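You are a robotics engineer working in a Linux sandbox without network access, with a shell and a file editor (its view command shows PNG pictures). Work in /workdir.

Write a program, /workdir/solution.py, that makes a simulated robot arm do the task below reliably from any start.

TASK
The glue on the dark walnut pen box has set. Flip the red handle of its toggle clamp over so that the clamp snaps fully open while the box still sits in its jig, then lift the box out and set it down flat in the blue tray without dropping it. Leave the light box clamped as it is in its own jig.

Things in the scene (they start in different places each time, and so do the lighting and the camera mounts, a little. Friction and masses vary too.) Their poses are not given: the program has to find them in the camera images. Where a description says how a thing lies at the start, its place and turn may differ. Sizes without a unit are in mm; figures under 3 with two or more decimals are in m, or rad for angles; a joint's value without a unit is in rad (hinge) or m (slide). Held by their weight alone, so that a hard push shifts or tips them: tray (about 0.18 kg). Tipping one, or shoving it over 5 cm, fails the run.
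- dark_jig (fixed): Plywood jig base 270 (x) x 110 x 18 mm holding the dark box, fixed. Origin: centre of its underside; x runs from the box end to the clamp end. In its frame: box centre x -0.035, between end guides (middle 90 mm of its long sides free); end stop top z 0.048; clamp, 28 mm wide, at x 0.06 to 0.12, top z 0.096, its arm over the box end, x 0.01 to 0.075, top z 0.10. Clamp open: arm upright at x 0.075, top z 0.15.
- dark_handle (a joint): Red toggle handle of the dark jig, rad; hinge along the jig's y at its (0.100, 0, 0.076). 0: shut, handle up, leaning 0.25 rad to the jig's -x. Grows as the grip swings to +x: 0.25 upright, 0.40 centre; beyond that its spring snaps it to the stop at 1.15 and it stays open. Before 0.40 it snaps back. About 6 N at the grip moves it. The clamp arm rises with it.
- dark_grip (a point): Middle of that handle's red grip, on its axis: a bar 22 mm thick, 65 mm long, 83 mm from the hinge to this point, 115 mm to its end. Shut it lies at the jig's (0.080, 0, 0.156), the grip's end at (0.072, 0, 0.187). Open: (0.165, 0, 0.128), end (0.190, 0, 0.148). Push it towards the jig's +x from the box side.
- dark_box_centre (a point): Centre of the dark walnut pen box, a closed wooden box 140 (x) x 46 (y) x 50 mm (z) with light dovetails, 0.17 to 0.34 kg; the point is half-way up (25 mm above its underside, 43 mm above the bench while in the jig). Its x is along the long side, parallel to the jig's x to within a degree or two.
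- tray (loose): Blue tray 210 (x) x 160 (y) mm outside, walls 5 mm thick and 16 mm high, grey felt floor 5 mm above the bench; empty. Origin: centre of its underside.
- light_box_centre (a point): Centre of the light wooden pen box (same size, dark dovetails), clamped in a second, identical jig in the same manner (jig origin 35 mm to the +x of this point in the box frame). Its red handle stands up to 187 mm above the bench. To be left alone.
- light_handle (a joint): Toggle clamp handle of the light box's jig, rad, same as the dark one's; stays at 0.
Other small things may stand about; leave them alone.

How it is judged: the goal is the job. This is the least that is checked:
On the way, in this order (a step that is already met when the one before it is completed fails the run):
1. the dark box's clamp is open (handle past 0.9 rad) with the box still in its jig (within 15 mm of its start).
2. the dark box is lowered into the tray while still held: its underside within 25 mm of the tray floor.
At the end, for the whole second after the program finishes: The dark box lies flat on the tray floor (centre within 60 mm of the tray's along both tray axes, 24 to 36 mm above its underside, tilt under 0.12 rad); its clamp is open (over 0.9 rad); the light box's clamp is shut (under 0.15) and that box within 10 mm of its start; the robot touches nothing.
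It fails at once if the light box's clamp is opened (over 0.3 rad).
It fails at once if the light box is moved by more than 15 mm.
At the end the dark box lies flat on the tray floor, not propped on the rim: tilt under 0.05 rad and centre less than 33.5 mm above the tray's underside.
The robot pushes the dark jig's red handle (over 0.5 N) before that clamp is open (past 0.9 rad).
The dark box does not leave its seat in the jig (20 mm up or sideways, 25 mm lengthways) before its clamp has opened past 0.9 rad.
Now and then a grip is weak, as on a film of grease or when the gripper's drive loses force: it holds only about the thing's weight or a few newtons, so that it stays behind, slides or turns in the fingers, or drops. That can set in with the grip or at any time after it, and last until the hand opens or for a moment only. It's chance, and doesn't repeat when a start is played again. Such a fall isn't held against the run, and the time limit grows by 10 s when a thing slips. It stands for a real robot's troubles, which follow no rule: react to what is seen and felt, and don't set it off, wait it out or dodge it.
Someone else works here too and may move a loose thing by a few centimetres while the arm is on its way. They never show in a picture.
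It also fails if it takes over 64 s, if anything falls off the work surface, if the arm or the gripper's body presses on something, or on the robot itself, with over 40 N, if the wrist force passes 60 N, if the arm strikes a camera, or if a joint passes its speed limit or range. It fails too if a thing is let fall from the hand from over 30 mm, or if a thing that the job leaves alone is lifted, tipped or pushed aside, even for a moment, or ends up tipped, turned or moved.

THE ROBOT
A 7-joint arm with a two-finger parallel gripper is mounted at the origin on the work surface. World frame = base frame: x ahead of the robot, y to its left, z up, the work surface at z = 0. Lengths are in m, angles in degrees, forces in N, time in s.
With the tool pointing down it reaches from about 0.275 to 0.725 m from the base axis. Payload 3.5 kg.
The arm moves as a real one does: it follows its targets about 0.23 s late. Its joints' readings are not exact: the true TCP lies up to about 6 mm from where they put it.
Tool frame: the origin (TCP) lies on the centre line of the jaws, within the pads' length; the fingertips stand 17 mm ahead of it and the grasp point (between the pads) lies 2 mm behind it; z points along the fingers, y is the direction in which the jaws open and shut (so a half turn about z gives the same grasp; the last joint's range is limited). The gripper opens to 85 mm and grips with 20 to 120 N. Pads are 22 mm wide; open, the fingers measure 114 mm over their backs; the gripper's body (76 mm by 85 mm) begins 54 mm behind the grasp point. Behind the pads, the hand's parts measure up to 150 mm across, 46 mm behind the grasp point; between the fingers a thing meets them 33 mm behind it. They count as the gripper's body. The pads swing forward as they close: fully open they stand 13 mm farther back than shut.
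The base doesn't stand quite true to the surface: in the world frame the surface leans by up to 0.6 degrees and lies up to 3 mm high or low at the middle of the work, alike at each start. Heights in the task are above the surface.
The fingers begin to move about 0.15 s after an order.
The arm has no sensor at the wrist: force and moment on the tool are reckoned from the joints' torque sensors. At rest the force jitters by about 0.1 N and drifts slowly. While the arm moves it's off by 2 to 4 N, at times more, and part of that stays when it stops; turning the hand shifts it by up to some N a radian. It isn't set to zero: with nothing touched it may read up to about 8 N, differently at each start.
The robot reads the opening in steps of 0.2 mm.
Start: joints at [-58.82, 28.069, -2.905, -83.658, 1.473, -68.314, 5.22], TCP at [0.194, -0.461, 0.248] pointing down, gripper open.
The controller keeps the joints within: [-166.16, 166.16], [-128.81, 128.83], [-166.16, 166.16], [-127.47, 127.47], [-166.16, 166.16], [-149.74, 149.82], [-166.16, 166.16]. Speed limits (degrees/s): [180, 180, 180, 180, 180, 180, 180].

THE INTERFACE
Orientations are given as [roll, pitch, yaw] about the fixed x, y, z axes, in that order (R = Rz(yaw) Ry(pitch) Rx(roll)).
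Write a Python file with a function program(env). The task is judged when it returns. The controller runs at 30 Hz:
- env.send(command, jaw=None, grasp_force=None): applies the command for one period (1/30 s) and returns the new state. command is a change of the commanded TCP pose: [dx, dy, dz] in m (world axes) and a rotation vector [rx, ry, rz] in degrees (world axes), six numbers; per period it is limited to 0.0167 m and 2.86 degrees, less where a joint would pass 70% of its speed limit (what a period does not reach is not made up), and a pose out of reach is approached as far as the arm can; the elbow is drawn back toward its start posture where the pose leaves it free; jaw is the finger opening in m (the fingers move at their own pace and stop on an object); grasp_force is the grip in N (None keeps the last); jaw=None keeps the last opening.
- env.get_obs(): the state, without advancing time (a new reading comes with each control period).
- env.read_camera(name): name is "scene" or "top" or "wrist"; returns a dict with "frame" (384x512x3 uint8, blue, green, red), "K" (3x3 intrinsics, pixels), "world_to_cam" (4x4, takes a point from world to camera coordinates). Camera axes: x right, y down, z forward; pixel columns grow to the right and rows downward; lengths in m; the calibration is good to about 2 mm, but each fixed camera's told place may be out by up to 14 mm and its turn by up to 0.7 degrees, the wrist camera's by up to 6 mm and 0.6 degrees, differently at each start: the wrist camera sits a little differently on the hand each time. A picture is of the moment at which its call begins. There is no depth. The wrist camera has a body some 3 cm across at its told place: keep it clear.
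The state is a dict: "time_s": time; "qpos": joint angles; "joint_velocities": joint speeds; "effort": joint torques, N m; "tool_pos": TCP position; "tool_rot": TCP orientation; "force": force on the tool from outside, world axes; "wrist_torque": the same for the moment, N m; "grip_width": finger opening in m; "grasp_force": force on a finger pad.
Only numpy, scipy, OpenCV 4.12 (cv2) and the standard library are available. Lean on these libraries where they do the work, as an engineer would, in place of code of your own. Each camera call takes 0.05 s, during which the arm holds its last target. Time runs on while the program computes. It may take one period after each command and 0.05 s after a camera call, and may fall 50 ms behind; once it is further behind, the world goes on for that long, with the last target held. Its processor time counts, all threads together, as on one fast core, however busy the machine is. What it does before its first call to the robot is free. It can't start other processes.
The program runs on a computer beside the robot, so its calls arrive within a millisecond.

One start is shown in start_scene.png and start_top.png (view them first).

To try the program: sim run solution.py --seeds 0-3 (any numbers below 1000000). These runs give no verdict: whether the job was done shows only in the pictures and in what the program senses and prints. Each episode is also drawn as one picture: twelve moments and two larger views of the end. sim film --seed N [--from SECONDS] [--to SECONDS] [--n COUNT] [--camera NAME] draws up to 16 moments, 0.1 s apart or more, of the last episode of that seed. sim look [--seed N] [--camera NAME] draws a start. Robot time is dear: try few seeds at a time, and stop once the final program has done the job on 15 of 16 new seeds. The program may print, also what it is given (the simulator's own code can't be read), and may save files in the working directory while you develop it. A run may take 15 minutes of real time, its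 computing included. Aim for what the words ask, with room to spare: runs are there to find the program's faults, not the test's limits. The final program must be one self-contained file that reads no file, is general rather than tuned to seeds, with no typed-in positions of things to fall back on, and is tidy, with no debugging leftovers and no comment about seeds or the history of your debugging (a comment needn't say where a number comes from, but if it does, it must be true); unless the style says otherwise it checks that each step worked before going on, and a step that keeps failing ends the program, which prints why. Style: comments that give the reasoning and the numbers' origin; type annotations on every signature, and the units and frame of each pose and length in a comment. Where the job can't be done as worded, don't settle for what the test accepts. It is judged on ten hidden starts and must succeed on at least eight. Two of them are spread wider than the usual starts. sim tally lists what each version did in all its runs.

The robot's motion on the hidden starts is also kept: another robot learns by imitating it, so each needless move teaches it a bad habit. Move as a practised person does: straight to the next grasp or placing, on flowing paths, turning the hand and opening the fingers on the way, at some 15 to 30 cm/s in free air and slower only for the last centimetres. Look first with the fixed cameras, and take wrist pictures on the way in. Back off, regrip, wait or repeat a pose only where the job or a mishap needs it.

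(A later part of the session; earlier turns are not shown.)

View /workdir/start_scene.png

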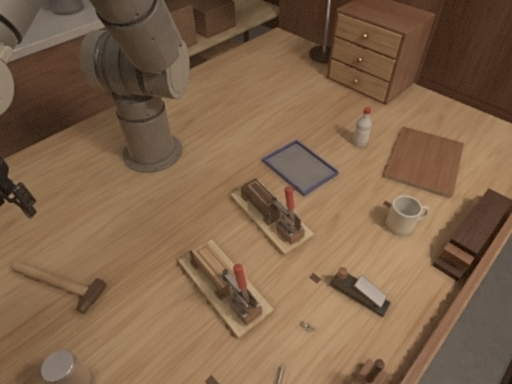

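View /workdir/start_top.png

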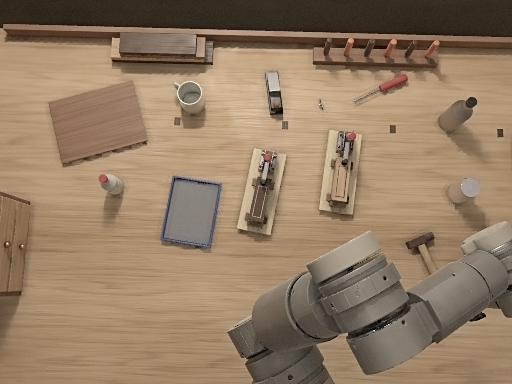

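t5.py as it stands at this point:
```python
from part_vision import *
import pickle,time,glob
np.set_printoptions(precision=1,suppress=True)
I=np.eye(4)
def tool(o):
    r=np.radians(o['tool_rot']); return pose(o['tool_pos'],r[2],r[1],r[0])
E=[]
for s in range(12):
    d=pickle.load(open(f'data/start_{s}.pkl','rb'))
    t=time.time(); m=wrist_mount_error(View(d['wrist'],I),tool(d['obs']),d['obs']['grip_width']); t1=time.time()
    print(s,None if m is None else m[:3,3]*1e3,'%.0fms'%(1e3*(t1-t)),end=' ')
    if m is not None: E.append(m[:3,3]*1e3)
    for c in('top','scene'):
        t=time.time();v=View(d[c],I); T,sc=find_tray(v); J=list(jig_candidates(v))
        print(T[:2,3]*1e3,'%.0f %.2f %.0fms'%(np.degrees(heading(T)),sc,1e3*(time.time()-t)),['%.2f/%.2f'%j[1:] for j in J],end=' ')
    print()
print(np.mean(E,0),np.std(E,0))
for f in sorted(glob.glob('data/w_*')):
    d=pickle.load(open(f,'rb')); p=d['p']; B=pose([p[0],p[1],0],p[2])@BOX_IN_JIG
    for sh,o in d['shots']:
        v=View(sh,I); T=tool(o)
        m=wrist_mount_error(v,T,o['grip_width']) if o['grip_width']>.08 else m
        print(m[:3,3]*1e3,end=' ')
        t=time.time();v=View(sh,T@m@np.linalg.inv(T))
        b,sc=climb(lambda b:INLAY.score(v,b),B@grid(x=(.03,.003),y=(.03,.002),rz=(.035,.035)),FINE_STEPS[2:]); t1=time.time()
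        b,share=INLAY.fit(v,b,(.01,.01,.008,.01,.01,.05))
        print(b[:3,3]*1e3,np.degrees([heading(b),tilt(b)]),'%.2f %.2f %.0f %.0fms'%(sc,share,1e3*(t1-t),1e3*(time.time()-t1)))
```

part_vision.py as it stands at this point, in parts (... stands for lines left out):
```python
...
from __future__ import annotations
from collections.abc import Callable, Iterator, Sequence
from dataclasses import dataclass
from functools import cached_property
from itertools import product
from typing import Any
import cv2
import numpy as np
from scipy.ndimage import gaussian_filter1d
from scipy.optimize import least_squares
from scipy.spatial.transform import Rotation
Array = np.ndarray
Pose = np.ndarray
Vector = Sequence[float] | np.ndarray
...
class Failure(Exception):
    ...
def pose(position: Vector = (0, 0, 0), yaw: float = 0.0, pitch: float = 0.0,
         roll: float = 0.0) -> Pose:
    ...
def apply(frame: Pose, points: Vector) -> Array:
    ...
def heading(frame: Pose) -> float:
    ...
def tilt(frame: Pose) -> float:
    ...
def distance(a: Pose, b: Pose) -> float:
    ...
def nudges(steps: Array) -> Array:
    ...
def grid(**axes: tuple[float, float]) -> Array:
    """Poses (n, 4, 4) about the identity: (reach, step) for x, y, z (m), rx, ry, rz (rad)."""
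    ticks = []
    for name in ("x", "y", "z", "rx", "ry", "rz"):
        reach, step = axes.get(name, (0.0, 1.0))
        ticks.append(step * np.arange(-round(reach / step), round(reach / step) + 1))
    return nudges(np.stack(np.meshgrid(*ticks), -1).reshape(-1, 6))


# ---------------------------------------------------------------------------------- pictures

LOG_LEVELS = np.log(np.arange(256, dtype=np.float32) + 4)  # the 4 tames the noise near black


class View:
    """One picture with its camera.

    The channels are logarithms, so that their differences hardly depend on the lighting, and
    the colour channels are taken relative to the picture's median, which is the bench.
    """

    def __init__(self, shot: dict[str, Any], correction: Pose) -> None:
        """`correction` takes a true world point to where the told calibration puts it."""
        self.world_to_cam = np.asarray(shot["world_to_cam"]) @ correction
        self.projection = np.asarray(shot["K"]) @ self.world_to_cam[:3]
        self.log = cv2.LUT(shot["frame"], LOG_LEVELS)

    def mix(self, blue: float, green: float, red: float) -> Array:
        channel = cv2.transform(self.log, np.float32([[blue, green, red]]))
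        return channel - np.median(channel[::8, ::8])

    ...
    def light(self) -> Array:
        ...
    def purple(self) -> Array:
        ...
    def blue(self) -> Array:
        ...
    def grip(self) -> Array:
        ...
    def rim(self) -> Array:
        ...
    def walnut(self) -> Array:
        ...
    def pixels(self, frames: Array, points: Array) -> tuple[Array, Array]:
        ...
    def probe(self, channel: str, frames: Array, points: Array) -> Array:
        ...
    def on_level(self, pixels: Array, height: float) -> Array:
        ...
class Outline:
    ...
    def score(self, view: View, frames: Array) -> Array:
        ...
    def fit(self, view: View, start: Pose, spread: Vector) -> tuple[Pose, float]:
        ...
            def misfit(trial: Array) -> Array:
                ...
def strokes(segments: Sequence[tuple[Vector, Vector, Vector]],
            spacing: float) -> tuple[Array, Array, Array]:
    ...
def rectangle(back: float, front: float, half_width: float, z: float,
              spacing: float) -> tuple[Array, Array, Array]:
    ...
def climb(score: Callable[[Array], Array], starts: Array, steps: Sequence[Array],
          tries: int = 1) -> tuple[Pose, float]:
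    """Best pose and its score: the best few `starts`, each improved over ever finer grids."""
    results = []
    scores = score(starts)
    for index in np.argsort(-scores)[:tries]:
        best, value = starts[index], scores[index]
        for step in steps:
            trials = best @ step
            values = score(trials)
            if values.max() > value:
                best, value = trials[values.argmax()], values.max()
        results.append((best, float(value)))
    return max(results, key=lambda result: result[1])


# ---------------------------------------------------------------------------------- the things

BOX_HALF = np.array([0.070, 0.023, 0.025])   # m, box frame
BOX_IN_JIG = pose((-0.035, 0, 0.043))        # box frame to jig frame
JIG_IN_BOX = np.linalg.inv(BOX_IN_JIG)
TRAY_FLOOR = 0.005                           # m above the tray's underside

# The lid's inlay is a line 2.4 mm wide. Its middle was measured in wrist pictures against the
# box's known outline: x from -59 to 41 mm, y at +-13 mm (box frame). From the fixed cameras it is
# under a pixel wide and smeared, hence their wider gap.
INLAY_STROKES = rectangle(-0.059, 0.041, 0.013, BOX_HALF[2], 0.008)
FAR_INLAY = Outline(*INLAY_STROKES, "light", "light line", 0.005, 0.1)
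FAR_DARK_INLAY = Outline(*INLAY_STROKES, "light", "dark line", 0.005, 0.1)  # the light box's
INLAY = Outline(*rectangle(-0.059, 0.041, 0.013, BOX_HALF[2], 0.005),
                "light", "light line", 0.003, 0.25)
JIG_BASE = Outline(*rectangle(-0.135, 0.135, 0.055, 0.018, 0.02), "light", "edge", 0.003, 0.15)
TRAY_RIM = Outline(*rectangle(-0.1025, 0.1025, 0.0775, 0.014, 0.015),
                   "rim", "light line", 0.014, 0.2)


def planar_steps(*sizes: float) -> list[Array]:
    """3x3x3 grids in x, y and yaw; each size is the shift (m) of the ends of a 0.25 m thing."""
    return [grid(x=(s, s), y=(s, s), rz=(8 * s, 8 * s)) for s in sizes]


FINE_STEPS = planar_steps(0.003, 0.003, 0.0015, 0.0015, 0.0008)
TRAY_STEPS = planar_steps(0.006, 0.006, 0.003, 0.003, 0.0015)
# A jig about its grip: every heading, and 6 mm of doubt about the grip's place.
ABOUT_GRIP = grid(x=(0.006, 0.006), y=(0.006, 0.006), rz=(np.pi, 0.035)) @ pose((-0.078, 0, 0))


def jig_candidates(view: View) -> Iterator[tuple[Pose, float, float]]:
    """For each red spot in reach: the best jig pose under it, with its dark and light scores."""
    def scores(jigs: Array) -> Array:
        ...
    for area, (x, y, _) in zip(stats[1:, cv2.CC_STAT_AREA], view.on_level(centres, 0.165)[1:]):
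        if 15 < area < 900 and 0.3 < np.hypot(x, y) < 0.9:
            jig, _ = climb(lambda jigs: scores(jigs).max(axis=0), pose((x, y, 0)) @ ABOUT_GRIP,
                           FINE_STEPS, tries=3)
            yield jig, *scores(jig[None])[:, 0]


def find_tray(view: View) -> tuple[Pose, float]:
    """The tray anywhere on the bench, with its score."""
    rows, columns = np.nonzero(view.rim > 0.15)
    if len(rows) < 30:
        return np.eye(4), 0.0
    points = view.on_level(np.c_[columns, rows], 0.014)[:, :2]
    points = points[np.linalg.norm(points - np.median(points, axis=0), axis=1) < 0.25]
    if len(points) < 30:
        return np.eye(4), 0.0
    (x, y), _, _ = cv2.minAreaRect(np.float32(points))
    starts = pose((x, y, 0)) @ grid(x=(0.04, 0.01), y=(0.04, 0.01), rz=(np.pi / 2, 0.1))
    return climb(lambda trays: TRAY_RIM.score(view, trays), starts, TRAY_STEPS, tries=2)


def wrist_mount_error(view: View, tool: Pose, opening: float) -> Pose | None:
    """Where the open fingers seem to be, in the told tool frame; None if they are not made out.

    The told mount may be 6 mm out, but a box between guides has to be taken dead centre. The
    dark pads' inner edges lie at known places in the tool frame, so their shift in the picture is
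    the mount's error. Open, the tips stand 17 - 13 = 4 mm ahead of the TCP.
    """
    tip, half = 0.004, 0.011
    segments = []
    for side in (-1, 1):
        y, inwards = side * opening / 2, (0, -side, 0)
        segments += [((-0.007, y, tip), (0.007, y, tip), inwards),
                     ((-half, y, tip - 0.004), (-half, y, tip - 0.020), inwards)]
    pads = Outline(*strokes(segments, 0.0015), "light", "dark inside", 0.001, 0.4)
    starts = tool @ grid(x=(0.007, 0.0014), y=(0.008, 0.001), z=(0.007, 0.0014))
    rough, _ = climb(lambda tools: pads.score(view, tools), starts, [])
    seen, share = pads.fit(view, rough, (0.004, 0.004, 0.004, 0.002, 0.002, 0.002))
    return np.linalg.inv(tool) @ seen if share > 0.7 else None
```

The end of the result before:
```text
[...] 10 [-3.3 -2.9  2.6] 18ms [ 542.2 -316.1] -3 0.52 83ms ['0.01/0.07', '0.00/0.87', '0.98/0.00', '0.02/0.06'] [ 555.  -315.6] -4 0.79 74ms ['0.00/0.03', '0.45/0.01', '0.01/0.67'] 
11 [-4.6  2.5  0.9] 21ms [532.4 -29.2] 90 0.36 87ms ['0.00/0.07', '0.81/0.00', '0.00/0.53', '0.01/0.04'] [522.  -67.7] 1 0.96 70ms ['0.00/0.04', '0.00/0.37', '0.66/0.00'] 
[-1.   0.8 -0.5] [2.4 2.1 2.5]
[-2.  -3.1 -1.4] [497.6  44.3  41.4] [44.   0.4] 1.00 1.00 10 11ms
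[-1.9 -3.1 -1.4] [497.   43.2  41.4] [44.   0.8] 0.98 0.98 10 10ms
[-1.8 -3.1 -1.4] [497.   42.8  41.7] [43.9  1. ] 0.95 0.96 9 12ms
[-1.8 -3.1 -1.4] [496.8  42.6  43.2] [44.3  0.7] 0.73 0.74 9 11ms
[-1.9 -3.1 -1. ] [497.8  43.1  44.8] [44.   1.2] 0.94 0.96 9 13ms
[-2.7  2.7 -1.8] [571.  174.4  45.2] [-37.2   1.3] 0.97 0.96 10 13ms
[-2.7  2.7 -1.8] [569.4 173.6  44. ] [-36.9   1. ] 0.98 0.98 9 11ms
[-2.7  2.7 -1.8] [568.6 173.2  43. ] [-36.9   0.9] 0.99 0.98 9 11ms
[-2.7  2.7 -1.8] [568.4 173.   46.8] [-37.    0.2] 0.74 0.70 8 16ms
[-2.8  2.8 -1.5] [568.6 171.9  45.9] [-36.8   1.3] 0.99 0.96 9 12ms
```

```bash
cd /workdir; cat > t6.py <<'E'
from part_vision import *
import pickle
rows=[]
for s in (3,5,6,11):
    d=pickle.load(open(f'data/start_{s}.pkl','rb'))
    r=[]
    for c in('top','scene'):
        v=View(d[c],np.eye(4)); r+=[np.clip(v.rim*640,0,255),np.clip(v.walnut*360,0,255)]
    rows.append(np.hstack(r))
cv2.imwrite('z.png',np.vstack(rows).astype('uint8'))
E
python3 t6.py
```

View /workdir/z.png

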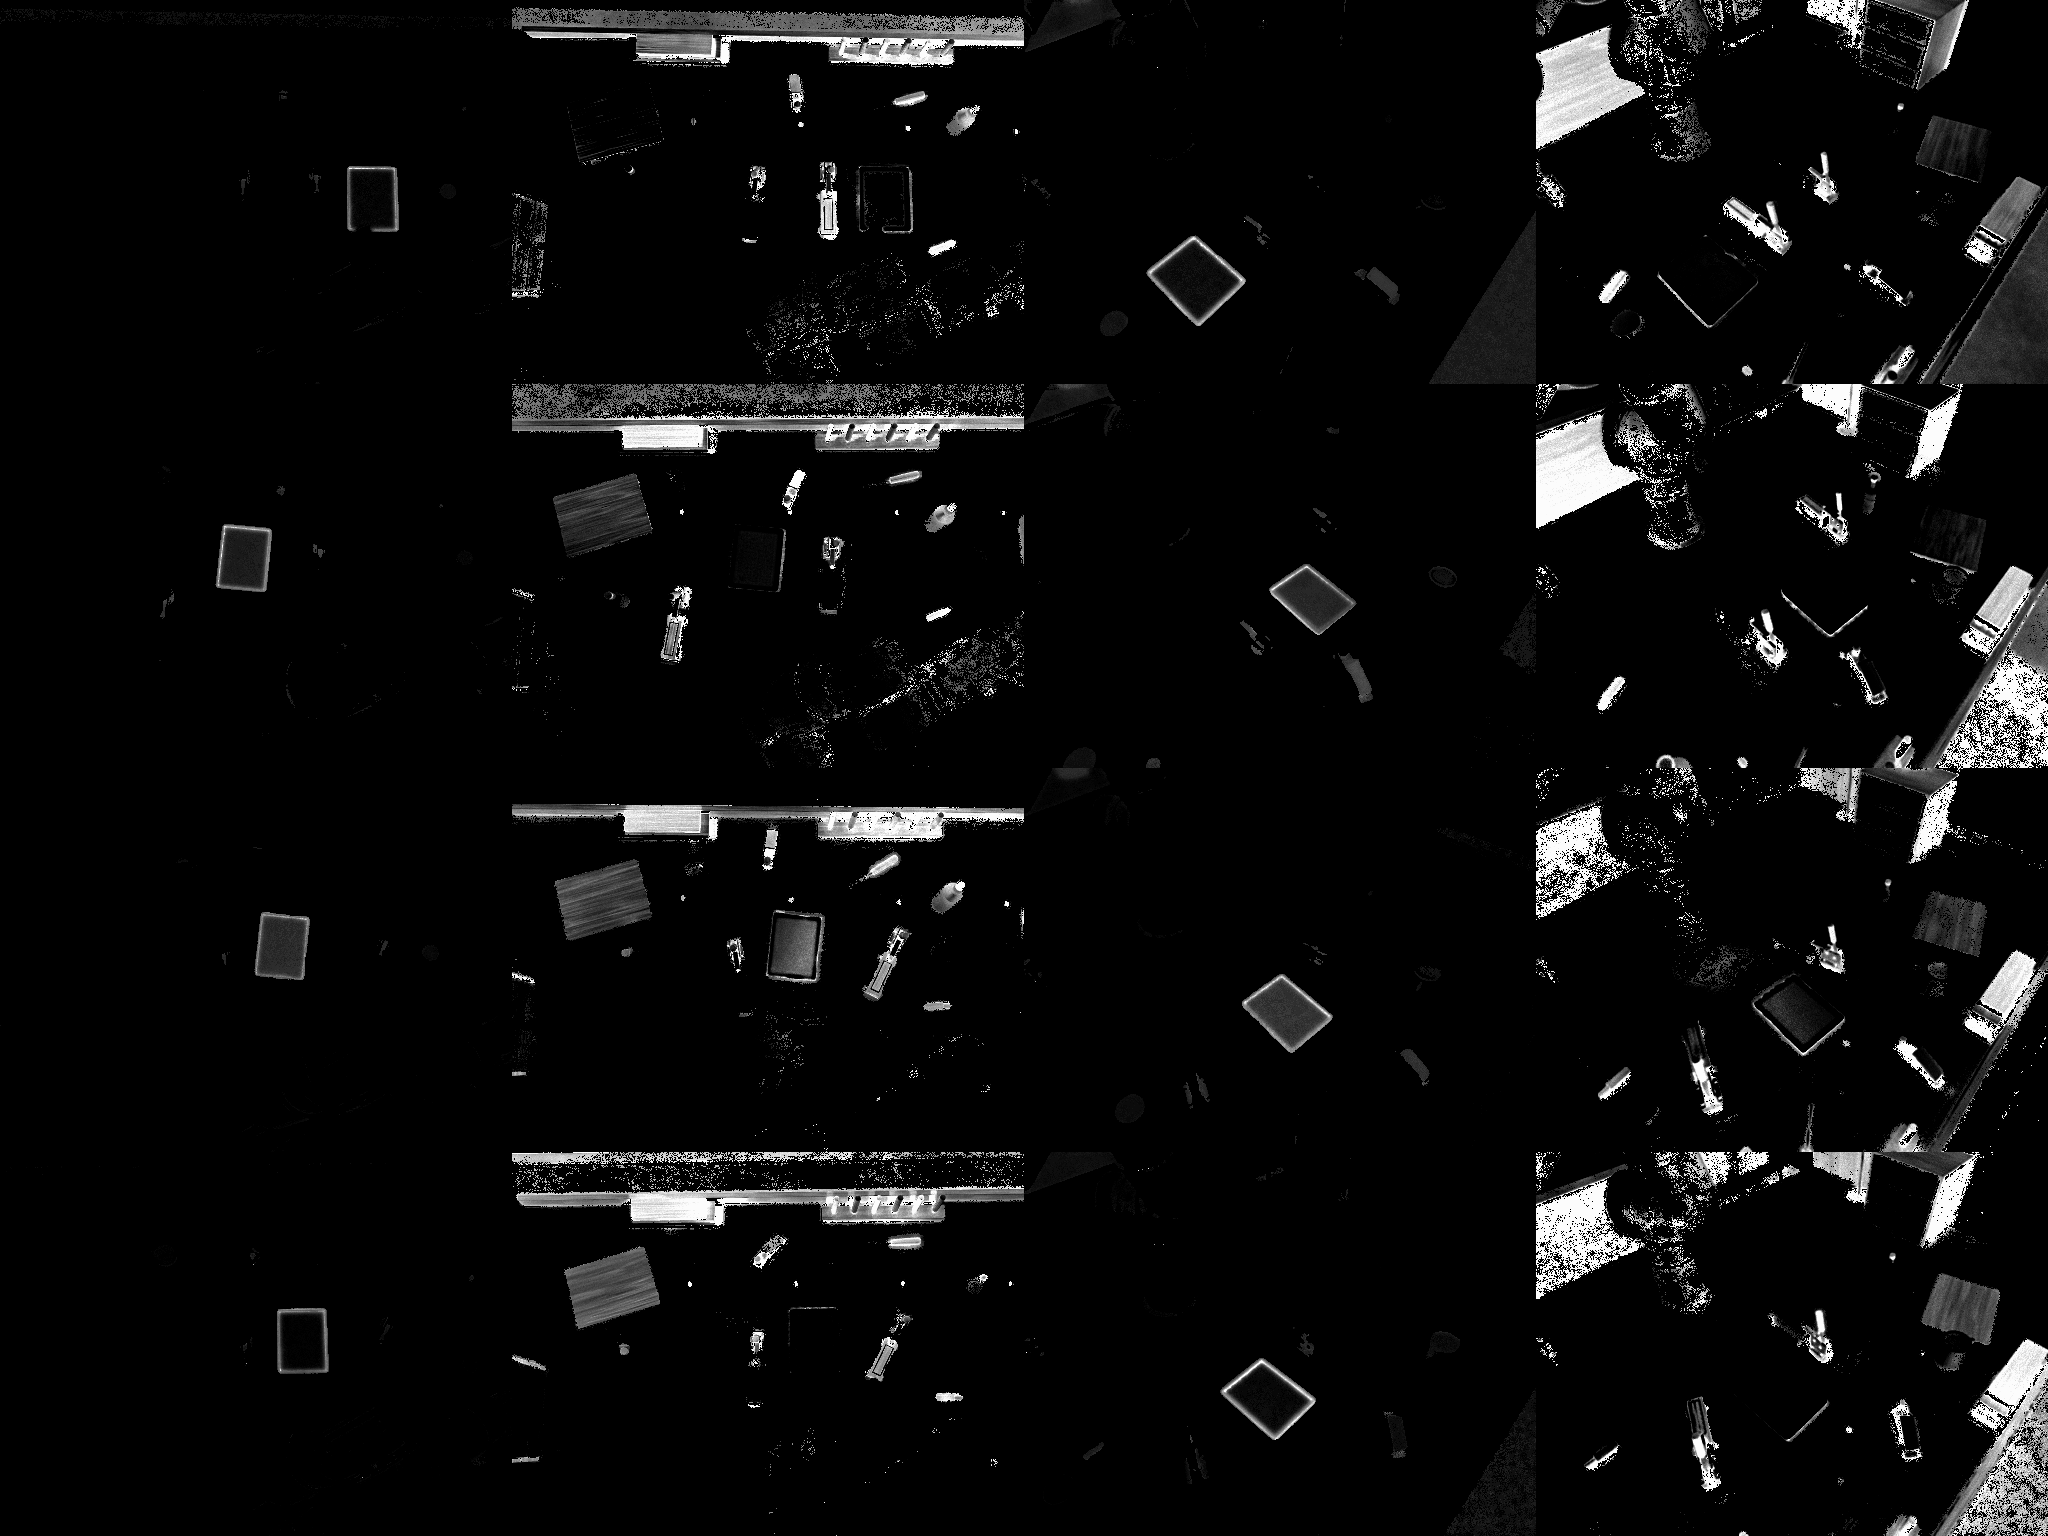

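```bash
cd /workdir; python3 - <<'E'
s=open('part_vision.py').read()
a=s.index('def find_tray'); b=s.index('def wrist_mount_error')
s=s[:a]+'''def find_tray(view: View) -> tuple[Pose, float]:
    """The tray anywhere in the picture, with its score, from the bluest connected patch."""
    _, labels = cv2.connectedComponents(np.uint8(view.rim > 0.12))
    weights = np.bincount(labels.ravel(), np.maximum(view.rim.ravel() - 0.12, 0))
    rows, columns = np.nonzero(labels == weights.argmax())
    points = view.on_level(np.c_[columns, rows], 0.014)
    (x, y), _, degrees = cv2.minAreaRect(np.float32(points[:, :2]))
    # Either side may be the long one, and a partly hidden rim has its middle elsewhere.
    starts = np.vstack([pose((x, y, 0), np.radians(degrees + turn)) @ TRAY_SHIFTS
                        for turn in (0, 90)])
    return climb(lambda trays: TRAY_RIM.score(view, trays), starts, TRAY_STEPS, tries=3)


def fit_lid(view: View, starts: Array, spread: Vector) -> Pose | None:
    """The dark box's pose from its inlay, searched from `starts`; None if it is not there."""
    rough, _ = climb(lambda boxes: INLAY.score(view, boxes), starts, FINE_STEPS[2:])
    box, share = INLAY.fit(view, rough, spread)
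    return box if share > 0.4 else None  # in the hand, only half of the inlay is in view


'''+s[b:]
s=s.replace('''# A jig about its grip''','''TRAY_SHIFTS = grid(x=(0.06, 0.006), y=(0.06, 0.006))
# A jig about its grip''')
s=s.replace('''"rim", "light line", 0.014, 0.2)''','''"rim", "light line", 0.014, 0.15)''')
s=s.replace('''    The channels are logarithms, so that their differences hardly depend on the lighting, and
    the colour channels are taken relative to the picture's median, which is the bench.
    """

    def __init__(self, shot: dict[str, Any], correction: Pose) -> None:
        """`correction` takes a true world point to where the told calibration puts it."""
''','''    The channels are logarithms taken relative to the bench's colour, so that they hardly depend
    on the lighting.
    """

    def __init__(self, shot: dict[str, Any], correction: Pose, bench: Array | None) -> None:
        """`correction` takes a true world point to where the told calibration puts it.

        `bench` is the bench's log colour; None takes this picture's median for it.
        """
''')
s=s.replace('''LOG_LEVELS)

    def mix''','''LOG_LEVELS)
        self.bench = np.median(self.log[::8, ::8], axis=(0, 1)) if bench is None else bench

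    def mix''')
s=s.replace('''        channel = cv2.transform(self.log, np.float32([[blue, green, red]]))
        return channel - np.median(channel[::8, ::8])''','''        weights = np.float32([blue, green, red])
        return cv2.transform(self.log, weights[None]) - weights @ self.bench''')
open('part_vision.py','w').write(s)
E
cat > part_job.py <<'E'


# ---------------------------------------------------------------------------------- the arm

PERIOD = 1 / 30
FREE_SPEED = 0.27        # m/s
NEAR_SPEED = 0.12        # m/s for the last centimetres to a thing
FEEL_SPEED = 0.025       # m/s when a touch is expected
ACCELERATION = 1.0       # m/s^2
TURN_RATE = 1.2          # rad/s; the controller allows 1.5
MAX_STEP = 0.016         # m a period; the controller allows 0.0167
MAX_TURN = 0.048         # rad a period; the controller allows 0.0499
INNER_RADIUS = 0.33      # m; paths keep this far from the base axis (the arm's limit is 0.275)


@dataclass(frozen=True)
class Leg:
    """A straight stretch of a path."""

    tool: Pose            # the tool's pose at its end
    speed: float          # m/s
    blend: float = 0.03   # m before its end at which the turn into the next leg begins


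class Arm:
    """Flowing moves of the tool, and the robot's readings."""

    def __init__(self, env: Any) -> None:
        self.env = env
        self.state = env.get_obs()
        self.target = self.tool          # the commanded pose, tallied from the commands sent
        self.velocity = np.zeros(3)      # of the target, m/s, world axes
        self.jaw: float | None = None    # m, sent with every command
        self.grip: float | None = None   # N, likewise

    @property
    def tool(self) -> Pose:
        roll, pitch, yaw = np.radians(self.state["tool_rot"])
        return pose(self.state["tool_pos"], yaw, pitch, roll)

    @property
    def time(self) -> float:
        return float(self.state["time_s"])

    @property
    def opening(self) -> float:
        """m between the pads."""
        return float(self.state["grip_width"])

    @property
    def force(self) -> Array:
        """N, world axes; only its changes mean anything."""
        return np.array(self.state["force"])

    def step(self, shift: Vector = (0, 0, 0), turn: Vector = (0, 0, 0)) -> None:
        """One period: move the target by `shift` (m) and `turn` (rad), both in world axes."""
        self.state = self.env.send([*shift, *np.degrees(turn)], jaw=self.jaw,
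                                   grasp_force=self.grip)
        self.target = self.target.copy()
        self.target[:3, :3] = Rotation.from_rotvec(turn).as_matrix() @ self.target[:3, :3]
        self.target[:3, 3] += shift

    def hold(self, seconds: float) -> Iterator[None]:
        """Keep the target for up to `seconds`, yielding after each period."""
        self.velocity = np.zeros(3)
        end = self.time + seconds
        while self.time < end:
            self.step()
            yield

    def halt(self) -> None:
        """Stop where the tool is now, by taking back the lead that the target has on it."""
        self.velocity = np.zeros(3)
        lead = self.target[:3, 3] - self.tool[:3, 3]
        periods = int(np.linalg.norm(lead) / MAX_STEP) + 1
        for _ in range(periods):
            self.step(-lead / periods)

    def travel(self, route: Callable[[], list[Leg]], within: float = 0.003) -> Iterator[int]:
        """Follow the legs, yielding the current one's index after each period.

        `route` is asked anew every period, so that a better estimate bends the path without a
        stop. Ends once the tool, which lags its target, is `within` m of the end.
        """
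        index, arrived, clock = 0, None, self.time - PERIOD
        while True:
            legs = route()
            here = self.target[:3, 3]
            while (index < len(legs) - 1
                   and np.linalg.norm(legs[index].tool[:3, 3] - here) < legs[index].blend):
                index += 1
            ahead = legs[index:]
            way = ahead[0].tool[:3, 3] - here
            gap = max(float(np.linalg.norm(way)), 1e-9)
            turn = Rotation.from_matrix(ahead[0].tool[:3, :3] @ self.target[:3, :3].T).as_rotvec()
            angle = max(float(np.linalg.norm(turn)), 1e-9)

            # As fast as the leg allows, while the turn keeps up and every slower leg and the end
            # can still be braked for.
            ends = np.cumsum(np.linalg.norm(np.diff(
                [here] + [leg.tool[:3, 3] for leg in ahead], axis=0), axis=1))
            next_speeds = np.array([leg.speed for leg in ahead[1:]] + [0.0])
            speed = min(ahead[0].speed, TURN_RATE * gap / angle,
                        np.sqrt(next_speeds**2 + ACCELERATION * ends).min())

            # Time spent on a picture is made up over the next periods, to keep the pace even.
            clock = max(clock, self.time - 0.15)
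            span = float(np.clip(self.time - clock, PERIOD, 1.4 * PERIOD))
            clock += span
            change = way / gap * speed - self.velocity
            self.velocity = self.velocity + change * min(
                1.0, ACCELERATION * span / max(np.linalg.norm(change), 1e-9))
            shift = self.velocity * span
            if len(ahead) == 1 and gap < max(np.linalg.norm(shift), 0.001) and angle < MAX_TURN:
                shift, self.velocity = way, np.zeros(3)
                arrived = self.time if arrived is None else arrived
            elif gap < 0.001:
                turn = turn * min(1.0, TURN_RATE * PERIOD / angle)
            else:
                turn = turn * min(1.0, np.linalg.norm(shift) / gap, MAX_TURN / angle)
            self.step(shift, turn)
            yield index

            if arrived is not None:
                miss = np.linalg.norm(self.tool[:3, 3] - self.target[:3, 3])
                if miss < within:
                    return
                if self.time > arrived + 0.8:
                    # Blocked or at the end of its reach; the caller's own check decides.
                    self.target = self.tool
                    return

    def go(self, *legs: Leg, within: float = 0.003) -> None:
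        """Follow fixed legs with nothing to watch on the way."""
        for _ in self.travel(lambda: list(legs), within):
            pass


def between(start: Pose, end: Pose, share: float, position: Vector) -> Pose:
    """A pose at `position` (m, world) that has made `share` of the turn from start to end."""
    turn = Rotation.from_matrix(end[:3, :3] @ start[:3, :3].T).as_rotvec()
    result = pose(position)
    result[:3, :3] = Rotation.from_rotvec(share * turn).as_matrix() @ start[:3, :3]
    return result


def at_height(frame: Pose, height: float) -> Pose:
    """The same pose with its origin at z = height (m, world)."""
    return pose((0, 0, height - frame[2, 3])) @ frame


def round_base(start: Pose, end: Pose) -> list[Leg]:
    """A leg that bows the line from start to end outwards, if it passes too near the base."""
    a, b = start[:3, 3], end[:3, 3]
    share = -(a[:2] @ (b - a)[:2]) / max(distance(start, end) ** 2, 1e-9)
    nearest = a + share * (b - a)
    radius = np.linalg.norm(nearest[:2])
    if not 0.2 < share < 0.8 or radius > INNER_RADIUS:
        return []
    nearest[:2] *= (INNER_RADIUS + 0.02) / radius
    return [Leg(between(start, end, share, nearest), FREE_SPEED, 0.12)]


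# ---------------------------------------------------------------------------------- the job

OPEN_JAW = 0.085     # m
PUSH_JAW = 0.008     # m; the gap widens the pushing face to 23 mm and centres the round grip
RELEASE_JAW = 0.070  # m; clear of the box with the fingers' backs well inside the tray
GRIP_FORCE = 50.0    # N, 15 times the heaviest box's weight
TOUCH_FORCE = 6.0    # N; the reading is off by 2 to 4 N in motion

# The tool as it stands in the frame of a jig or box: jaws across it, camera towards its +x, the
# fingers leaning 10 degrees that way. The lean keeps the camera 3 cm from the raised clamp arm
# and adds reach for the push.
HAND = pose(pitch=-np.radians(10), roll=np.pi)

# TCP positions in the jig frame (m). Pushing, the fingertips pass at z = 0.165: midway between
# the rising clamp arm (0.15) and the grip's end (0.187). They meet the grip at x = 0.05 and
# leave it at about 0.6 rad, well past the centre at 0.40.
OVER_BOX = pose((-0.035, 0, 0.235))
BEFORE_GRIP = pose((0.025, 0, 0.183))
PAST_CENTRE = pose((0.110, 0, 0.183))
CLEAR_OF_CLAMP = pose((-0.025, 0, 0.178))
# Points 105 and 112 mm up the grip's axis with the handle at its stop (0.9 rad past upright).
# Seen from above they are only covered in red from about 0.95 rad on.
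OPEN_GRIP = np.array([(0.100 + r * np.sin(0.9), y, 0.076 + r * np.cos(0.9))
                      for r in (0.105, 0.112) for y in (-0.004, 0, 0.004)])


def columns(*blocks: tuple[float, float, float, float]) -> Array:
    """Points (x, y, top z; m, jig frame) covering blocks of (x from, x to, half width, top z)."""
    return np.array([(x, y, top) for back, front, half_width, top in blocks
                     for x in np.linspace(back, front, round((front - back) / 0.025) + 2)
                     for y in (-half_width, half_width)])


SHUT_JIG = columns((-0.135, 0.135, 0.055, 0.018), (-0.115, 0.035, 0.025, 0.068),
                   (0.01, 0.12, 0.016, 0.10), (0.06, 0.095, 0.011, 0.19))
OPEN_JIG = columns((-0.135, 0.135, 0.055, 0.018), (-0.115, -0.105, 0.02, 0.048),
                   (0.06, 0.12, 0.016, 0.10), (0.06, 0.085, 0.008, 0.15), (0.13, 0.2, 0.011, 0.16))


class Slip(Exception):
    """The box is not, or no longer, held as it should be; the text says how."""


class Job:
    """The steps of the task and what is known of the scene."""

    def __init__(self, env: Any) -> None:
        self.env = env
        self.arm = Arm(env)
        self.benches: dict[str, Array] = {}
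        self.mount_error = np.eye(4)                              # tool frame
        self.offsets = {"top": np.eye(4), "scene": np.eye(4)}     # the fixed cameras' errors
        self.jig_seen: dict[str, Pose] = {}                       # dark jig, by fixed camera
        self.jig = self.light_jig = self.tray = self.box = np.eye(4)
        self.in_hand = np.eye(4)                                  # box frame to tool frame

    def look(self, camera: str) -> View:
        """A picture, with what is known of that camera's error taken out."""
        shot = self.env.read_camera(camera)
        if camera == "wrist":
            tool = self.arm.tool
            correction = tool @ self.mount_error @ np.linalg.inv(tool)
        else:
            correction = self.offsets[camera]
        view = View(shot, correction, self.benches.get(camera))
        self.benches[camera] = view.bench
        return view

    def survey(self) -> None:
        """Find both jigs and the tray with the fixed cameras, and the wrist camera's error."""
        views = {camera: self.look(camera) for camera in self.offsets}
        found = [(camera, *candidate) for camera, view in views.items()
                 for candidate in jig_candidates(view)]
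        trays = {camera: find_tray(view) for camera, view in views.items()}

        def best_jig(kind: int, taken: Sequence[Pose]) -> dict[str, Pose]:
            """Each camera's pose of the jig whose dark (0) or light (1) score is highest."""
            best, best_total = {}, 0.3  # no clutter has scored over 0.2 in a camera
            for _, jig, _, _ in found:
                same = [(camera, other, scores[kind]) for camera, other, *scores in found
                        if distance(jig, other) < 0.07 and jig[:2, 0] @ other[:2, 0] > 0.98
                        and scores[kind] > scores[1 - kind]]
                total = sum(score for _, _, score in same)
                if total > best_total and all(distance(jig, other) > 0.09 for other in taken):
                    best, best_total = {camera: other for camera, other, _ in same}, total
            if not best:
                raise Failure(f"the {('dark', 'light')[kind]} box's jig was not found")
            return best

        self.jig_seen = best_jig(0, [])
        light_seen = best_jig(1, list(self.jig_seen.values()))
        # The two cameras' errors are independent, so their mean is the better guess. From here
        # on each is shifted to agree with the current estimate of the dark jig.
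        first = next(iter(self.jig_seen.values()))
        self.jig = pose(np.mean([jig[:3, 3] for jig in self.jig_seen.values()], axis=0),
                        heading(first))
        self.box = self.jig @ BOX_IN_JIG
        self.align_cameras()
        camera, light_jig = next(iter(light_seen.items()))
        self.light_jig = np.linalg.inv(self.offsets[camera]) @ light_jig
        camera = max(trays, key=lambda name: trays[name][1])
        if trays[camera][1] < 0.45:
            raise Failure("the tray was not found")
        self.tray = np.linalg.inv(self.offsets[camera]) @ trays[camera][0]

    def align_cameras(self) -> None:
        for camera, jig in self.jig_seen.items():
            self.offsets[camera] = pose(jig[:3, 3] - self.jig[:3, 3])

    def calibrate_wrist(self) -> bool:
        """Measure the wrist camera's error on the open fingers; False if they are not made out."""
        error = wrist_mount_error(self.look("wrist"), self.arm.tool, self.arm.opening)
        if error is not None:
            self.mount_error = error
        return error is not None

    def lid_in_view(self) -> bool:
        """Whether the wrist camera should now see the whole lid, ahead of the fingers."""
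        raise NotImplementedError
E
echo
```

```bash
cd /workdir; python3 - <<'E'
s=open('part_job.py').read()
s=s[:s.index('    def lid_in_view')]
s=s.replace('''        self.benches: dict[str, Array] = {}
''','''        self.benches: dict[str, Array] = {}
        self.tool_to_cam: Pose | None = None                      # the wrist camera's told mount
        self.pictured = self.arm.tool                             # tool at the last wrist picture
''')
s=s.replace('''            tool = self.arm.tool
            correction = tool @ self.mount_error @ np.linalg.inv(tool)
''','''            # The first picture is taken at rest. Later ones are newer than the arm's last state,
            # so the tool's pose is taken from the picture's own calibration.
            if self.tool_to_cam is None:
                self.tool_to_cam = shot["world_to_cam"] @ self.arm.tool
            self.pictured = np.linalg.inv(shot["world_to_cam"]) @ self.tool_to_cam
            correction = self.pictured @ self.mount_error @ np.linalg.inv(self.pictured)
''')
s=s.replace('''class Slip(Exception):''','''def carry_plan(start: Pose, end: Pose, obstacles: Array) -> tuple[Pose, float]:
    """A box pose to pass through between two others, and the height (m) for the box's centre.

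    `obstacles` are world points as from `columns`. A short way round something tall beats a
    climb over it: a metre of height costs as much as three of length.
    """
    a, b = start[:3, 3], end[:3, 3]
    sideways = np.cross((0, 0, 1), b - a) / max(distance(start, end), 1e-9)
    turn = heading(np.linalg.inv(start) @ end)
    shares = np.linspace(0, 1, 30)
    plans = []
    for part, bow in product((0.5, 0.25, 0.75), np.arange(-6, 7) * 0.035):
        via = a + part * (b - a) + bow * sideways
        x, y = (np.interp(shares, (0, part, 1), (a[i], via[i], b[i])) for i in (0, 1))
        if bow and not INNER_RADIUS < np.linalg.norm(via[:2]) < 0.65:
            continue
        # The obstacles' gaps to the box's outline, in the box frame along the way.
        local = ((obstacles[:, 0] + 1j * obstacles[:, 1] - (x + 1j * y)[:, None])
                 * np.exp(-1j * (heading(start) + turn * shares))[:, None])
        gaps = np.hypot(np.maximum(np.abs(local.real) - BOX_HALF[0], 0),
                        np.maximum(np.abs(local.imag) - BOX_HALF[1], 0))
        # Keep 35 mm away from what is not flown over, or as far as at the ends, where the box
        # has to be anyway.
        close = gaps < np.minimum(0.035, np.minimum(gaps[0], gaps[-1]) - 0.003)
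        underside = obstacles[close.any(axis=0), 2].max(initial=0.048) + 0.028
        length = np.hypot(np.diff(x), np.diff(y)).sum()
        too_near = max(0.0, INNER_RADIUS - 0.02 - np.hypot(x, y).min())
        plans.append((length + 3 * underside + 10 * too_near, underside, part, via))
    _, underside, part, via = min(plans, key=lambda plan: plan[0])
    return between(start, end, part, via), underside + BOX_HALF[2]


class Slip(Exception):''')
s+='''    def fix_box(self, starts: Array, spread: Vector) -> bool:
        """Correct the resting box's pose with a wrist picture; `starts` are in the box frame."""
        box = fit_lid(self.look("wrist"), self.box @ starts, spread)
        if box is not None:
            self.box = box
        return box is not None

    def fix_jig(self, starts: Array) -> bool:
        """Place the dark jig by the box that sits in it."""
        if not self.fix_box(starts, LEVEL_SPREAD):
            return False
        self.box = pose(self.box[:3, 3], heading(self.box))
        self.jig = self.box @ JIG_IN_BOX
        return True

    def track_tray(self, view: View, least: float) -> bool:
        """Follow the tray, which someone may have moved, if `least` of its rim is in view."""
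        def score(trays: Array) -> Array:
            # The slight pull to the old place holds it where the visible rim says nothing.
            moved = np.linalg.norm(trays[:, :2, 3] - self.tray[:2, 3], axis=1)
            return TRAY_RIM.score(view, trays) - 1.5 * moved

        tray, _ = climb(score, self.tray @ TRAY_MOVES, TRAY_STEPS)
        seen = TRAY_RIM.score(view, tray)[0] > least
        if seen:
            self.tray = tray
        return seen

    def open_clamp(self) -> None:
        """Go to the dark jig, fixing it on the way in, and push its handle over in one sweep."""
        arm = self.arm
        calibrated = self.calibrate_wrist()
        rough_jig = self.jig
        bow = round_base(arm.target, self.jig @ OVER_BOX @ HAND)
        fixes, further, next_look = 0, 0.0, 0.0

        def route() -> list[Leg]:
            legs = bow + [Leg(self.jig @ OVER_BOX @ HAND, FREE_SPEED, 0.045)]
            return legs + push() if fixes else legs

        def push() -> list[Leg]:
            return [Leg(self.jig @ BEFORE_GRIP @ HAND, 0.2, 0.015),
                    Leg(self.jig @ pose((further, 0, 0)) @ PAST_CENTRE @ HAND, NEAR_SPEED)]

        def guard() -> None:
            if np.linalg.norm(arm.force - free_force) > JAM_FORCE:
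                arm.halt()
                raise Failure("the hand met something hard on its way to open the clamp")

        free_force = arm.force
        for _ in arm.travel(route, within=0.005):
            guard()
            if arm.time < next_look or fixes == 2:
                continue
            if distance(arm.tool, self.box) < 0.11:  # the whole lid is in view from here on
                fixes += self.fix_jig(SMALL_DOUBT if fixes else LARGE_DOUBT)
                arm.jaw = PUSH_JAW if fixes else None
                next_look = arm.time + 0.35
            elif not calibrated:
                calibrated = self.calibrate_wrist()
                next_look = arm.time + 0.4
        if not fixes:
            raise Failure("the wrist camera does not find the dark box where it should be")
        if not calibrated:
            print("the wrist camera could not be checked on the fingers; using its told mount")

        # What was found relative to the jig moves with its better estimate.
        shift = pose(self.jig[:3, 3] - rough_jig[:3, 3])
        self.light_jig, self.tray = shift @ self.light_jig, shift @ self.tray
        self.align_cameras()

        for _ in range(3):
            for _ in arm.hold(0.4):  # ends at once unless the spring is slow
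                if np.nanmean(self.look("wrist").probe("grip", self.jig, OPEN_GRIP)) > 0.6:
                    return
            print("the clamp did not snap open; pushing again")
            further += 0.008
            for _ in arm.travel(lambda: push()[:1]):
                guard()
            for _ in arm.travel(push, within=0.005):
                guard()
        raise Failure("the clamp does not stay open")

    def obstacles(self) -> Array:
        """Both jigs as world points (x, y, top z; m)."""
        return np.vstack([apply(self.jig, OPEN_JIG), apply(self.light_jig, SHUT_JIG)])

    def grasp(self, hold: Pose, lead_in: list[Leg]) -> None:
        """Come down on the box, checking its pose on the way, and close the fingers on it.

        `hold` is the tool's pose in the box frame.
        """
        arm = self.arm
        arm.jaw, arm.grip = OPEN_JAW, GRIP_FORCE
        free_force, looked = arm.force, False

        def route() -> list[Leg]:
            tool = self.box @ hold
            above = [Leg(pose((0, 0, 0.04)) @ tool, 0.2, 0.02)] if lead_in else []
            return lead_in + above + [Leg(tool, NEAR_SPEED)]

        for _ in arm.travel(route, within=0.002):
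            if np.linalg.norm(arm.force - free_force) > JAM_FORCE:
                arm.halt()
                raise Slip("the fingers met something beside the box")
            if not looked and arm.tool[2, 3] < self.box[2, 3] + 0.11:
                self.fix_box(SMALL_DOUBT, LEVEL_SPREAD)
                looked = True

        arm.jaw = 0.0
        arm.step()
        self.track_tray(self.look("scene"), 0.4)  # the fingers are on their way meanwhile
        before = arm.opening
        for _ in arm.hold(1.2):
            if arm.opening < 0.06 and before - arm.opening < 0.0003:
                break
            before = arm.opening
        if not 0.042 < arm.opening < 0.054:  # the box is 46 wide and 50 high
            raise Slip(f"the fingers closed to {arm.opening * 1000:.0f} mm, not on the box")
        self.in_hand = np.linalg.inv(arm.tool) @ self.box

    def check_hold(self) -> tuple[View, float]:
        """Measure the box in the hand; the picture, and how far (m) its corners have slid."""
        view = self.look("wrist")
        expected = self.pictured @ self.in_hand
        starts = NO_DOUBT if INLAY.score(view, expected)[0] > 0.4 else SLID_IN_HAND
        box = fit_lid(view, expected @ starts, HELD_SPREAD)
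        if box is None:
            return view, np.inf
        self.in_hand = np.linalg.inv(self.pictured) @ box
        return view, float(np.linalg.norm(
            apply(box, BOX_CORNERS) - apply(expected, BOX_CORNERS), axis=1).max())

    def carry(self) -> None:
        """Lift the box out, take it over to the tray and lower it until it touches the floor."""
        arm = self.arm
        grasped, width, rest = arm.tool, arm.opening, self.box
        # Its long side goes along the tray's, whichever way round points away from the robot.
        outwards = self.tray[:2, 3] @ self.tray[:2, 0] > 0
        hand_ahead = self.in_hand[0, 0] > 0
        lay = pose(yaw=0.0 if outwards == hand_ahead else np.pi)
        via, height = carry_plan(pose(rest[:3, 3], heading(rest)), self.tray @ lay,
                                 self.obstacles())
        height = max(height + self.jig[2, 3], rest[2, 3] + 0.03)

        def route() -> list[Leg]:
            to_tool = np.linalg.inv(self.in_hand)
            laid = self.tray @ pose((0, 0, TRAY_FLOOR + BOX_HALF[2])) @ lay @ to_tool
            return [Leg(pose((0, 0, 0.03)) @ grasped, NEAR_SPEED, 0.01),
                    Leg(pose((0, 0, height - rest[2, 3])) @ grasped, 0.2, 0.015),
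                    Leg(at_height(via, height) @ to_tool, FREE_SPEED, 0.05),
                    Leg(at_height(self.tray @ lay, height) @ to_tool, FREE_SPEED, 0.025),
                    Leg(pose((0, 0, 0.010)) @ laid, 0.15, 0.003),
                    Leg(pose((0, 0, -0.015)) @ laid, FEEL_SPEED)]

        looks = ["lifted", "nearing", "over", "low"]
        loads: list[float] = []
        for leg in arm.travel(route):
            box = arm.tool @ self.in_hand
            if arm.opening < width - 0.008:
                arm.halt()
                self.box = box
                raise Slip("the box has left the fingers")
            if leg >= 4:
                loads.append(arm.force[2])
                if loads[-1] - np.median(loads) > TOUCH_FORCE:
                    arm.halt()
                    self.box = box
                    return
            due = looks and {"lifted": arm.tool[2, 3] > grasped[2, 3] + 0.012,
                             "nearing": leg >= 3 and distance(box, self.tray) < 0.14,
                             "over": leg >= 3 and distance(box, self.tray) < 0.07,
                             "low": leg >= 4 and box[2, 3] < self.tray[2, 3] + 0.075}[looks[0]]
            if not due:
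                continue
            moment = looks.pop(0)
            if moment == "nearing":
                self.track_tray(self.look("scene"), 0.4)
                continue
            view, slid = self.check_hold()
            print("DBG hold", moment, arm.time, slid)
            if moment != "lifted":
                self.track_tray(view, 0.2)
            elif 0.005 < slid < np.inf:
                self.put_back(grasped)
                raise Slip("the box slides in the fingers")
        self.box = arm.tool @ self.in_hand
        print("no touch was felt at the tray's floor")

    def put_back(self, grasped: Pose) -> None:
        """Lower the hand to where it took the box, or until the box rests again."""
        arm = self.arm
        arm.halt()
        load = arm.force[2]
        for _ in arm.travel(lambda: [Leg(grasped, 2 * FEEL_SPEED)]):
            if arm.force[2] - load > TOUCH_FORCE:
                arm.halt()
                break

    def let_go(self) -> None:
        """Open the fingers until they are clear of the box."""
        self.arm.jaw = RELEASE_JAW
        for _ in self.arm.hold(1.0):
            if self.arm.opening > RELEASE_JAW - 0.012:
                return
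        raise Failure("the fingers do not open")

    def leave(self) -> None:
        """Let go, rise clear of the box and check that it lies flat inside the tray."""
        self.let_go()
        self.arm.go(Leg(pose((0, 0, 0.10)) @ self.arm.target, 0.2), within=0.01)
        view = self.look("wrist")
        box = fit_lid(view, self.box @ SMALL_DOUBT, FREE_SPREAD)
        if box is None:
            raise Slip("the box is not seen where it was set down")
        self.box = box
        self.track_tray(view, 0.2)
        in_tray = np.linalg.inv(self.tray) @ box
        print("DBG final", in_tray[:3, 3], heading(in_tray), tilt(box))
        # Inside the walls (100 and 75 mm from the middle) nothing can prop it.
        if np.any(np.abs(apply(in_tray, BOX_CORNERS))[:, :2] > (0.100, 0.075)) or tilt(box) > 0.07:
            raise Slip("the box does not lie flat inside the tray")

    def run(self) -> None:
        self.survey()
        self.open_clamp()
        hold, lead_in = SEAT_HOLD, [Leg(self.jig @ CLEAR_OF_CLAMP @ HAND, FREE_SPEED, 0.035)]
        self.grasp(hold, lead_in)
        self.carry()
        self.leave()


def program(env: Any) -> None:
    try:
        Job(env).run()
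        print("done: the clamp is open and the dark box lies in the tray")
    except (Failure, Slip) as failure:
        print(f"stopped: {failure}")
'''
s=s.replace('''TOUCH_FORCE = 6.0 ''','''JAM_FORCE = 22.0     # N; the handle needs 6, and 40 fails the run
TOUCH_FORCE = 6.0 ''')
s=s.replace('''# TCP positions in the jig''','''SEAT_HOLD = pose((0, 0, 0.004)) @ HAND  # box frame; at the centre of mass, so nothing twists

# Where to search for the lid (box frame), and how far a fit may stray (m and rad).
NO_DOUBT = grid()
SMALL_DOUBT = grid(x=(0.008, 0.002), y=(0.008, 0.002), rz=(0.035, 0.035))
LARGE_DOUBT = grid(x=(0.036, 0.003), y=(0.036, 0.002), rz=(0.035, 0.035))
SLID_IN_HAND = grid(x=(0.021, 0.003), z=(0.018, 0.003), ry=(0.48, 0.08)) @ pose((0, 0, -0.014))
LEVEL_SPREAD = (0.01, 0.01, 0.008, 0.005, 0.005, 0.05)
HELD_SPREAD = (0.01, 0.002, 0.01, 0.005, 0.1, 0.02)  # the pads leave it x, z and pitch
FREE_SPREAD = (0.01, 0.01, 0.01, 0.05, 0.1, 0.05)

# TCP positions in the jig''')
open('part_job.py','w').write(s)
s=open('part_vision.py').read()
s=s.replace('''# A jig about its grip''','''TRAY_MOVES = grid(x=(0.063, 0.007), y=(0.063, 0.007), rz=(0.2, 0.1))
# A jig about its grip''').replace('''BOX_IN_JIG = ''','''BOX_CORNERS = BOX_HALF * np.array(list(product((-1, 1), repeat=3)))
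BOX_IN_JIG = ''',1)
open('part_vision.py','w').write(s)
E
cat part_vision.py part_job.py > solution.py; rm part_job.py; python3 t5.py | head -12 | cut -c1-60,100-170; rm part_vision.py
cat > rec.py <<'E'

# ---- development recorder (not part of the solution)
import pickle as _pk, os as _os, time as _t
_prog = program
class _Env:
    def __init__(s, env): s.e=env; s.log=[]; s.shots=[]; s.o=env.get_obs(); s.job=None; s.mem={}
    def get_obs(s): return s.e.get_obs()
    def send(s, c, jaw=None, grasp_force=None):
        if 'FAULT' in globals(): c,jaw,grasp_force=FAULT(s,c,jaw,grasp_force)
        s.o=s.e.send(c,jaw=jaw,grasp_force=grasp_force); s.log.append((s.job.arm.target.copy(),s.o,jaw)); return s.o
    def read_camera(s,n):
        r=s.e.read_camera(n); j=s.job; s.shots.append((n,s.o['time_s'],r,dict(box=j.box,tray=j.tray,jig=j.jig,light=j.light_jig,mount=j.mount_error,in_hand=j.in_hand))); return r
_init=Job.__init__
def _i(self,env): env.job=self; _init(self,env)
Job.__init__=_i
_tt=Job.track_tray
def _track(self,view,least):
    old=self.tray; r=_tt(self,view,least)
    print('  tray t=%.2f'%self.arm.time,r,np.round((self.tray-old)[:3,3]*1e3),'%.1f'%np.degrees(heading(np.linalg.inv(old)@self.tray)),'sc %.2f'%TRAY_RIM.score(view,self.tray)[0]); return r
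Job.track_tray=_track
_fb=Job.fix_box
def _fix(self,*a):
    old=self.box; r=_fb(self,*a); d=np.linalg.inv(old)@self.box
    print('  box t=%.2f'%self.arm.time,r,np.round(d[:3,3]*1e3,1),'%.1f'%np.degrees(heading(d))); return r
Job.fix_box=_fix
def program(env):
    e=_Env(env)
    try: _prog(e)
    finally:
        j=e.job; name='data/r_%d_%d.pkl'%(round(j.jig[0,3]*1e3),round(j.jig[1,3]*1e3))
        print(name,'yaw %.0f'%np.degrees(heading(j.jig)),'jigz %.1f'%(j.jig[2,3]*1e3),'tray',np.round(j.tray[:2,3],3))
        _pk.dump(dict(log=e.log,shots=e.shots),open(name,'wb'))
E
cat > plog.py <<'E'
import pickle,sys,numpy as np,cv2
np.set_printoptions(precision=1,suppress=True,linewidth=170)
d=pickle.load(open(sys.argv[1],'rb')); a,b,k=float(sys.argv[2]),float(sys.argv[3]),int(sys.argv[4])
for T,o,jaw in d['log'][::k]:
    if a<=o['time_s']<=b: print('%.2f'%o['time_s'],o['tool_pos']*1e3,(T[:3,3]-o['tool_pos'])*1e3,o['force'],'w%.1f g%.0f'%(o['grip_width']*1e3,o['grasp_force']),jaw)
im=[cv2.putText(s[2]['frame'].copy(),'%.2f'%s[1],(5,20),0,.7,(0,255,0),2) for s in d['shots'][3:]]
while len(im)%4: im.append(im[0]*0)
cv2.imwrite('z.png',np.vstack([np.hstack(im[i:i+4]) for i in range(0,len(im),4)]))
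E
cat solution.py rec.py > dev.py; sim run dev.py --seeds 0
```

```text
seed 0: ran (13.78 s, 0.13 s of it while the program computed)
  peaks (forces smoothed over 0.04 s; joint_speed as a share of its limit): {'wrist_N': 13.15, 'joint_speed': 0.4}
  printed:
      box t=2.85 True [9.2 0.1 0.7] 1.2
      box t=3.20 True [-0.5 -1.6 -1. ] 0.0
      box t=5.47 True [ 0.1 -1.4  1.1] 0.1
      tray t=6.62 True [0. 1. 0.] -0.7 sc 0.98
    DBG hold lifted 7.4667 0.0047960468383509095
      tray t=9.82 True [-0. -1.  0.] 0.7 sc 0.98
    DBG hold over 10.1 0.0015900771648664303
      tray t=10.10 True [-10.   9.   0.] 1.4 sc 0.73
    DBG hold low 10.7167 0.0011652813572578995
      tray t=10.72 True [5. 1. 0.] -2.1 sc 0.65
      tray t=12.43 True [ 1. -2.  0.] 0.7 sc 0.89
    DBG final [8.96536149e-04 6.74525852e-05 3.24143997e-02] 3.1331698764534193 0.060240443248044166
    done: the clamp is open and the dark box lies in the tray
    data/r_597_153.pkl yaw -37 jigz -0.3 tray [ 0.441 -0.352]
seed 0 drawn, picture: /workdir/pics/film_15_0.png
1 run
Traceback (most recent call last):
  File "/workdir/t5.py", line 10, in <module>
    t=time.time(); m=wrist_mount_error(View(d['wrist'],I),tool(d['obs']),d['obs']['grip_width']); t1=time.time()
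                                       ~~~~^^^^^^^^^^^^^^
TypeError: View.__init__() missing 1 required positional argument: 'bench'
```

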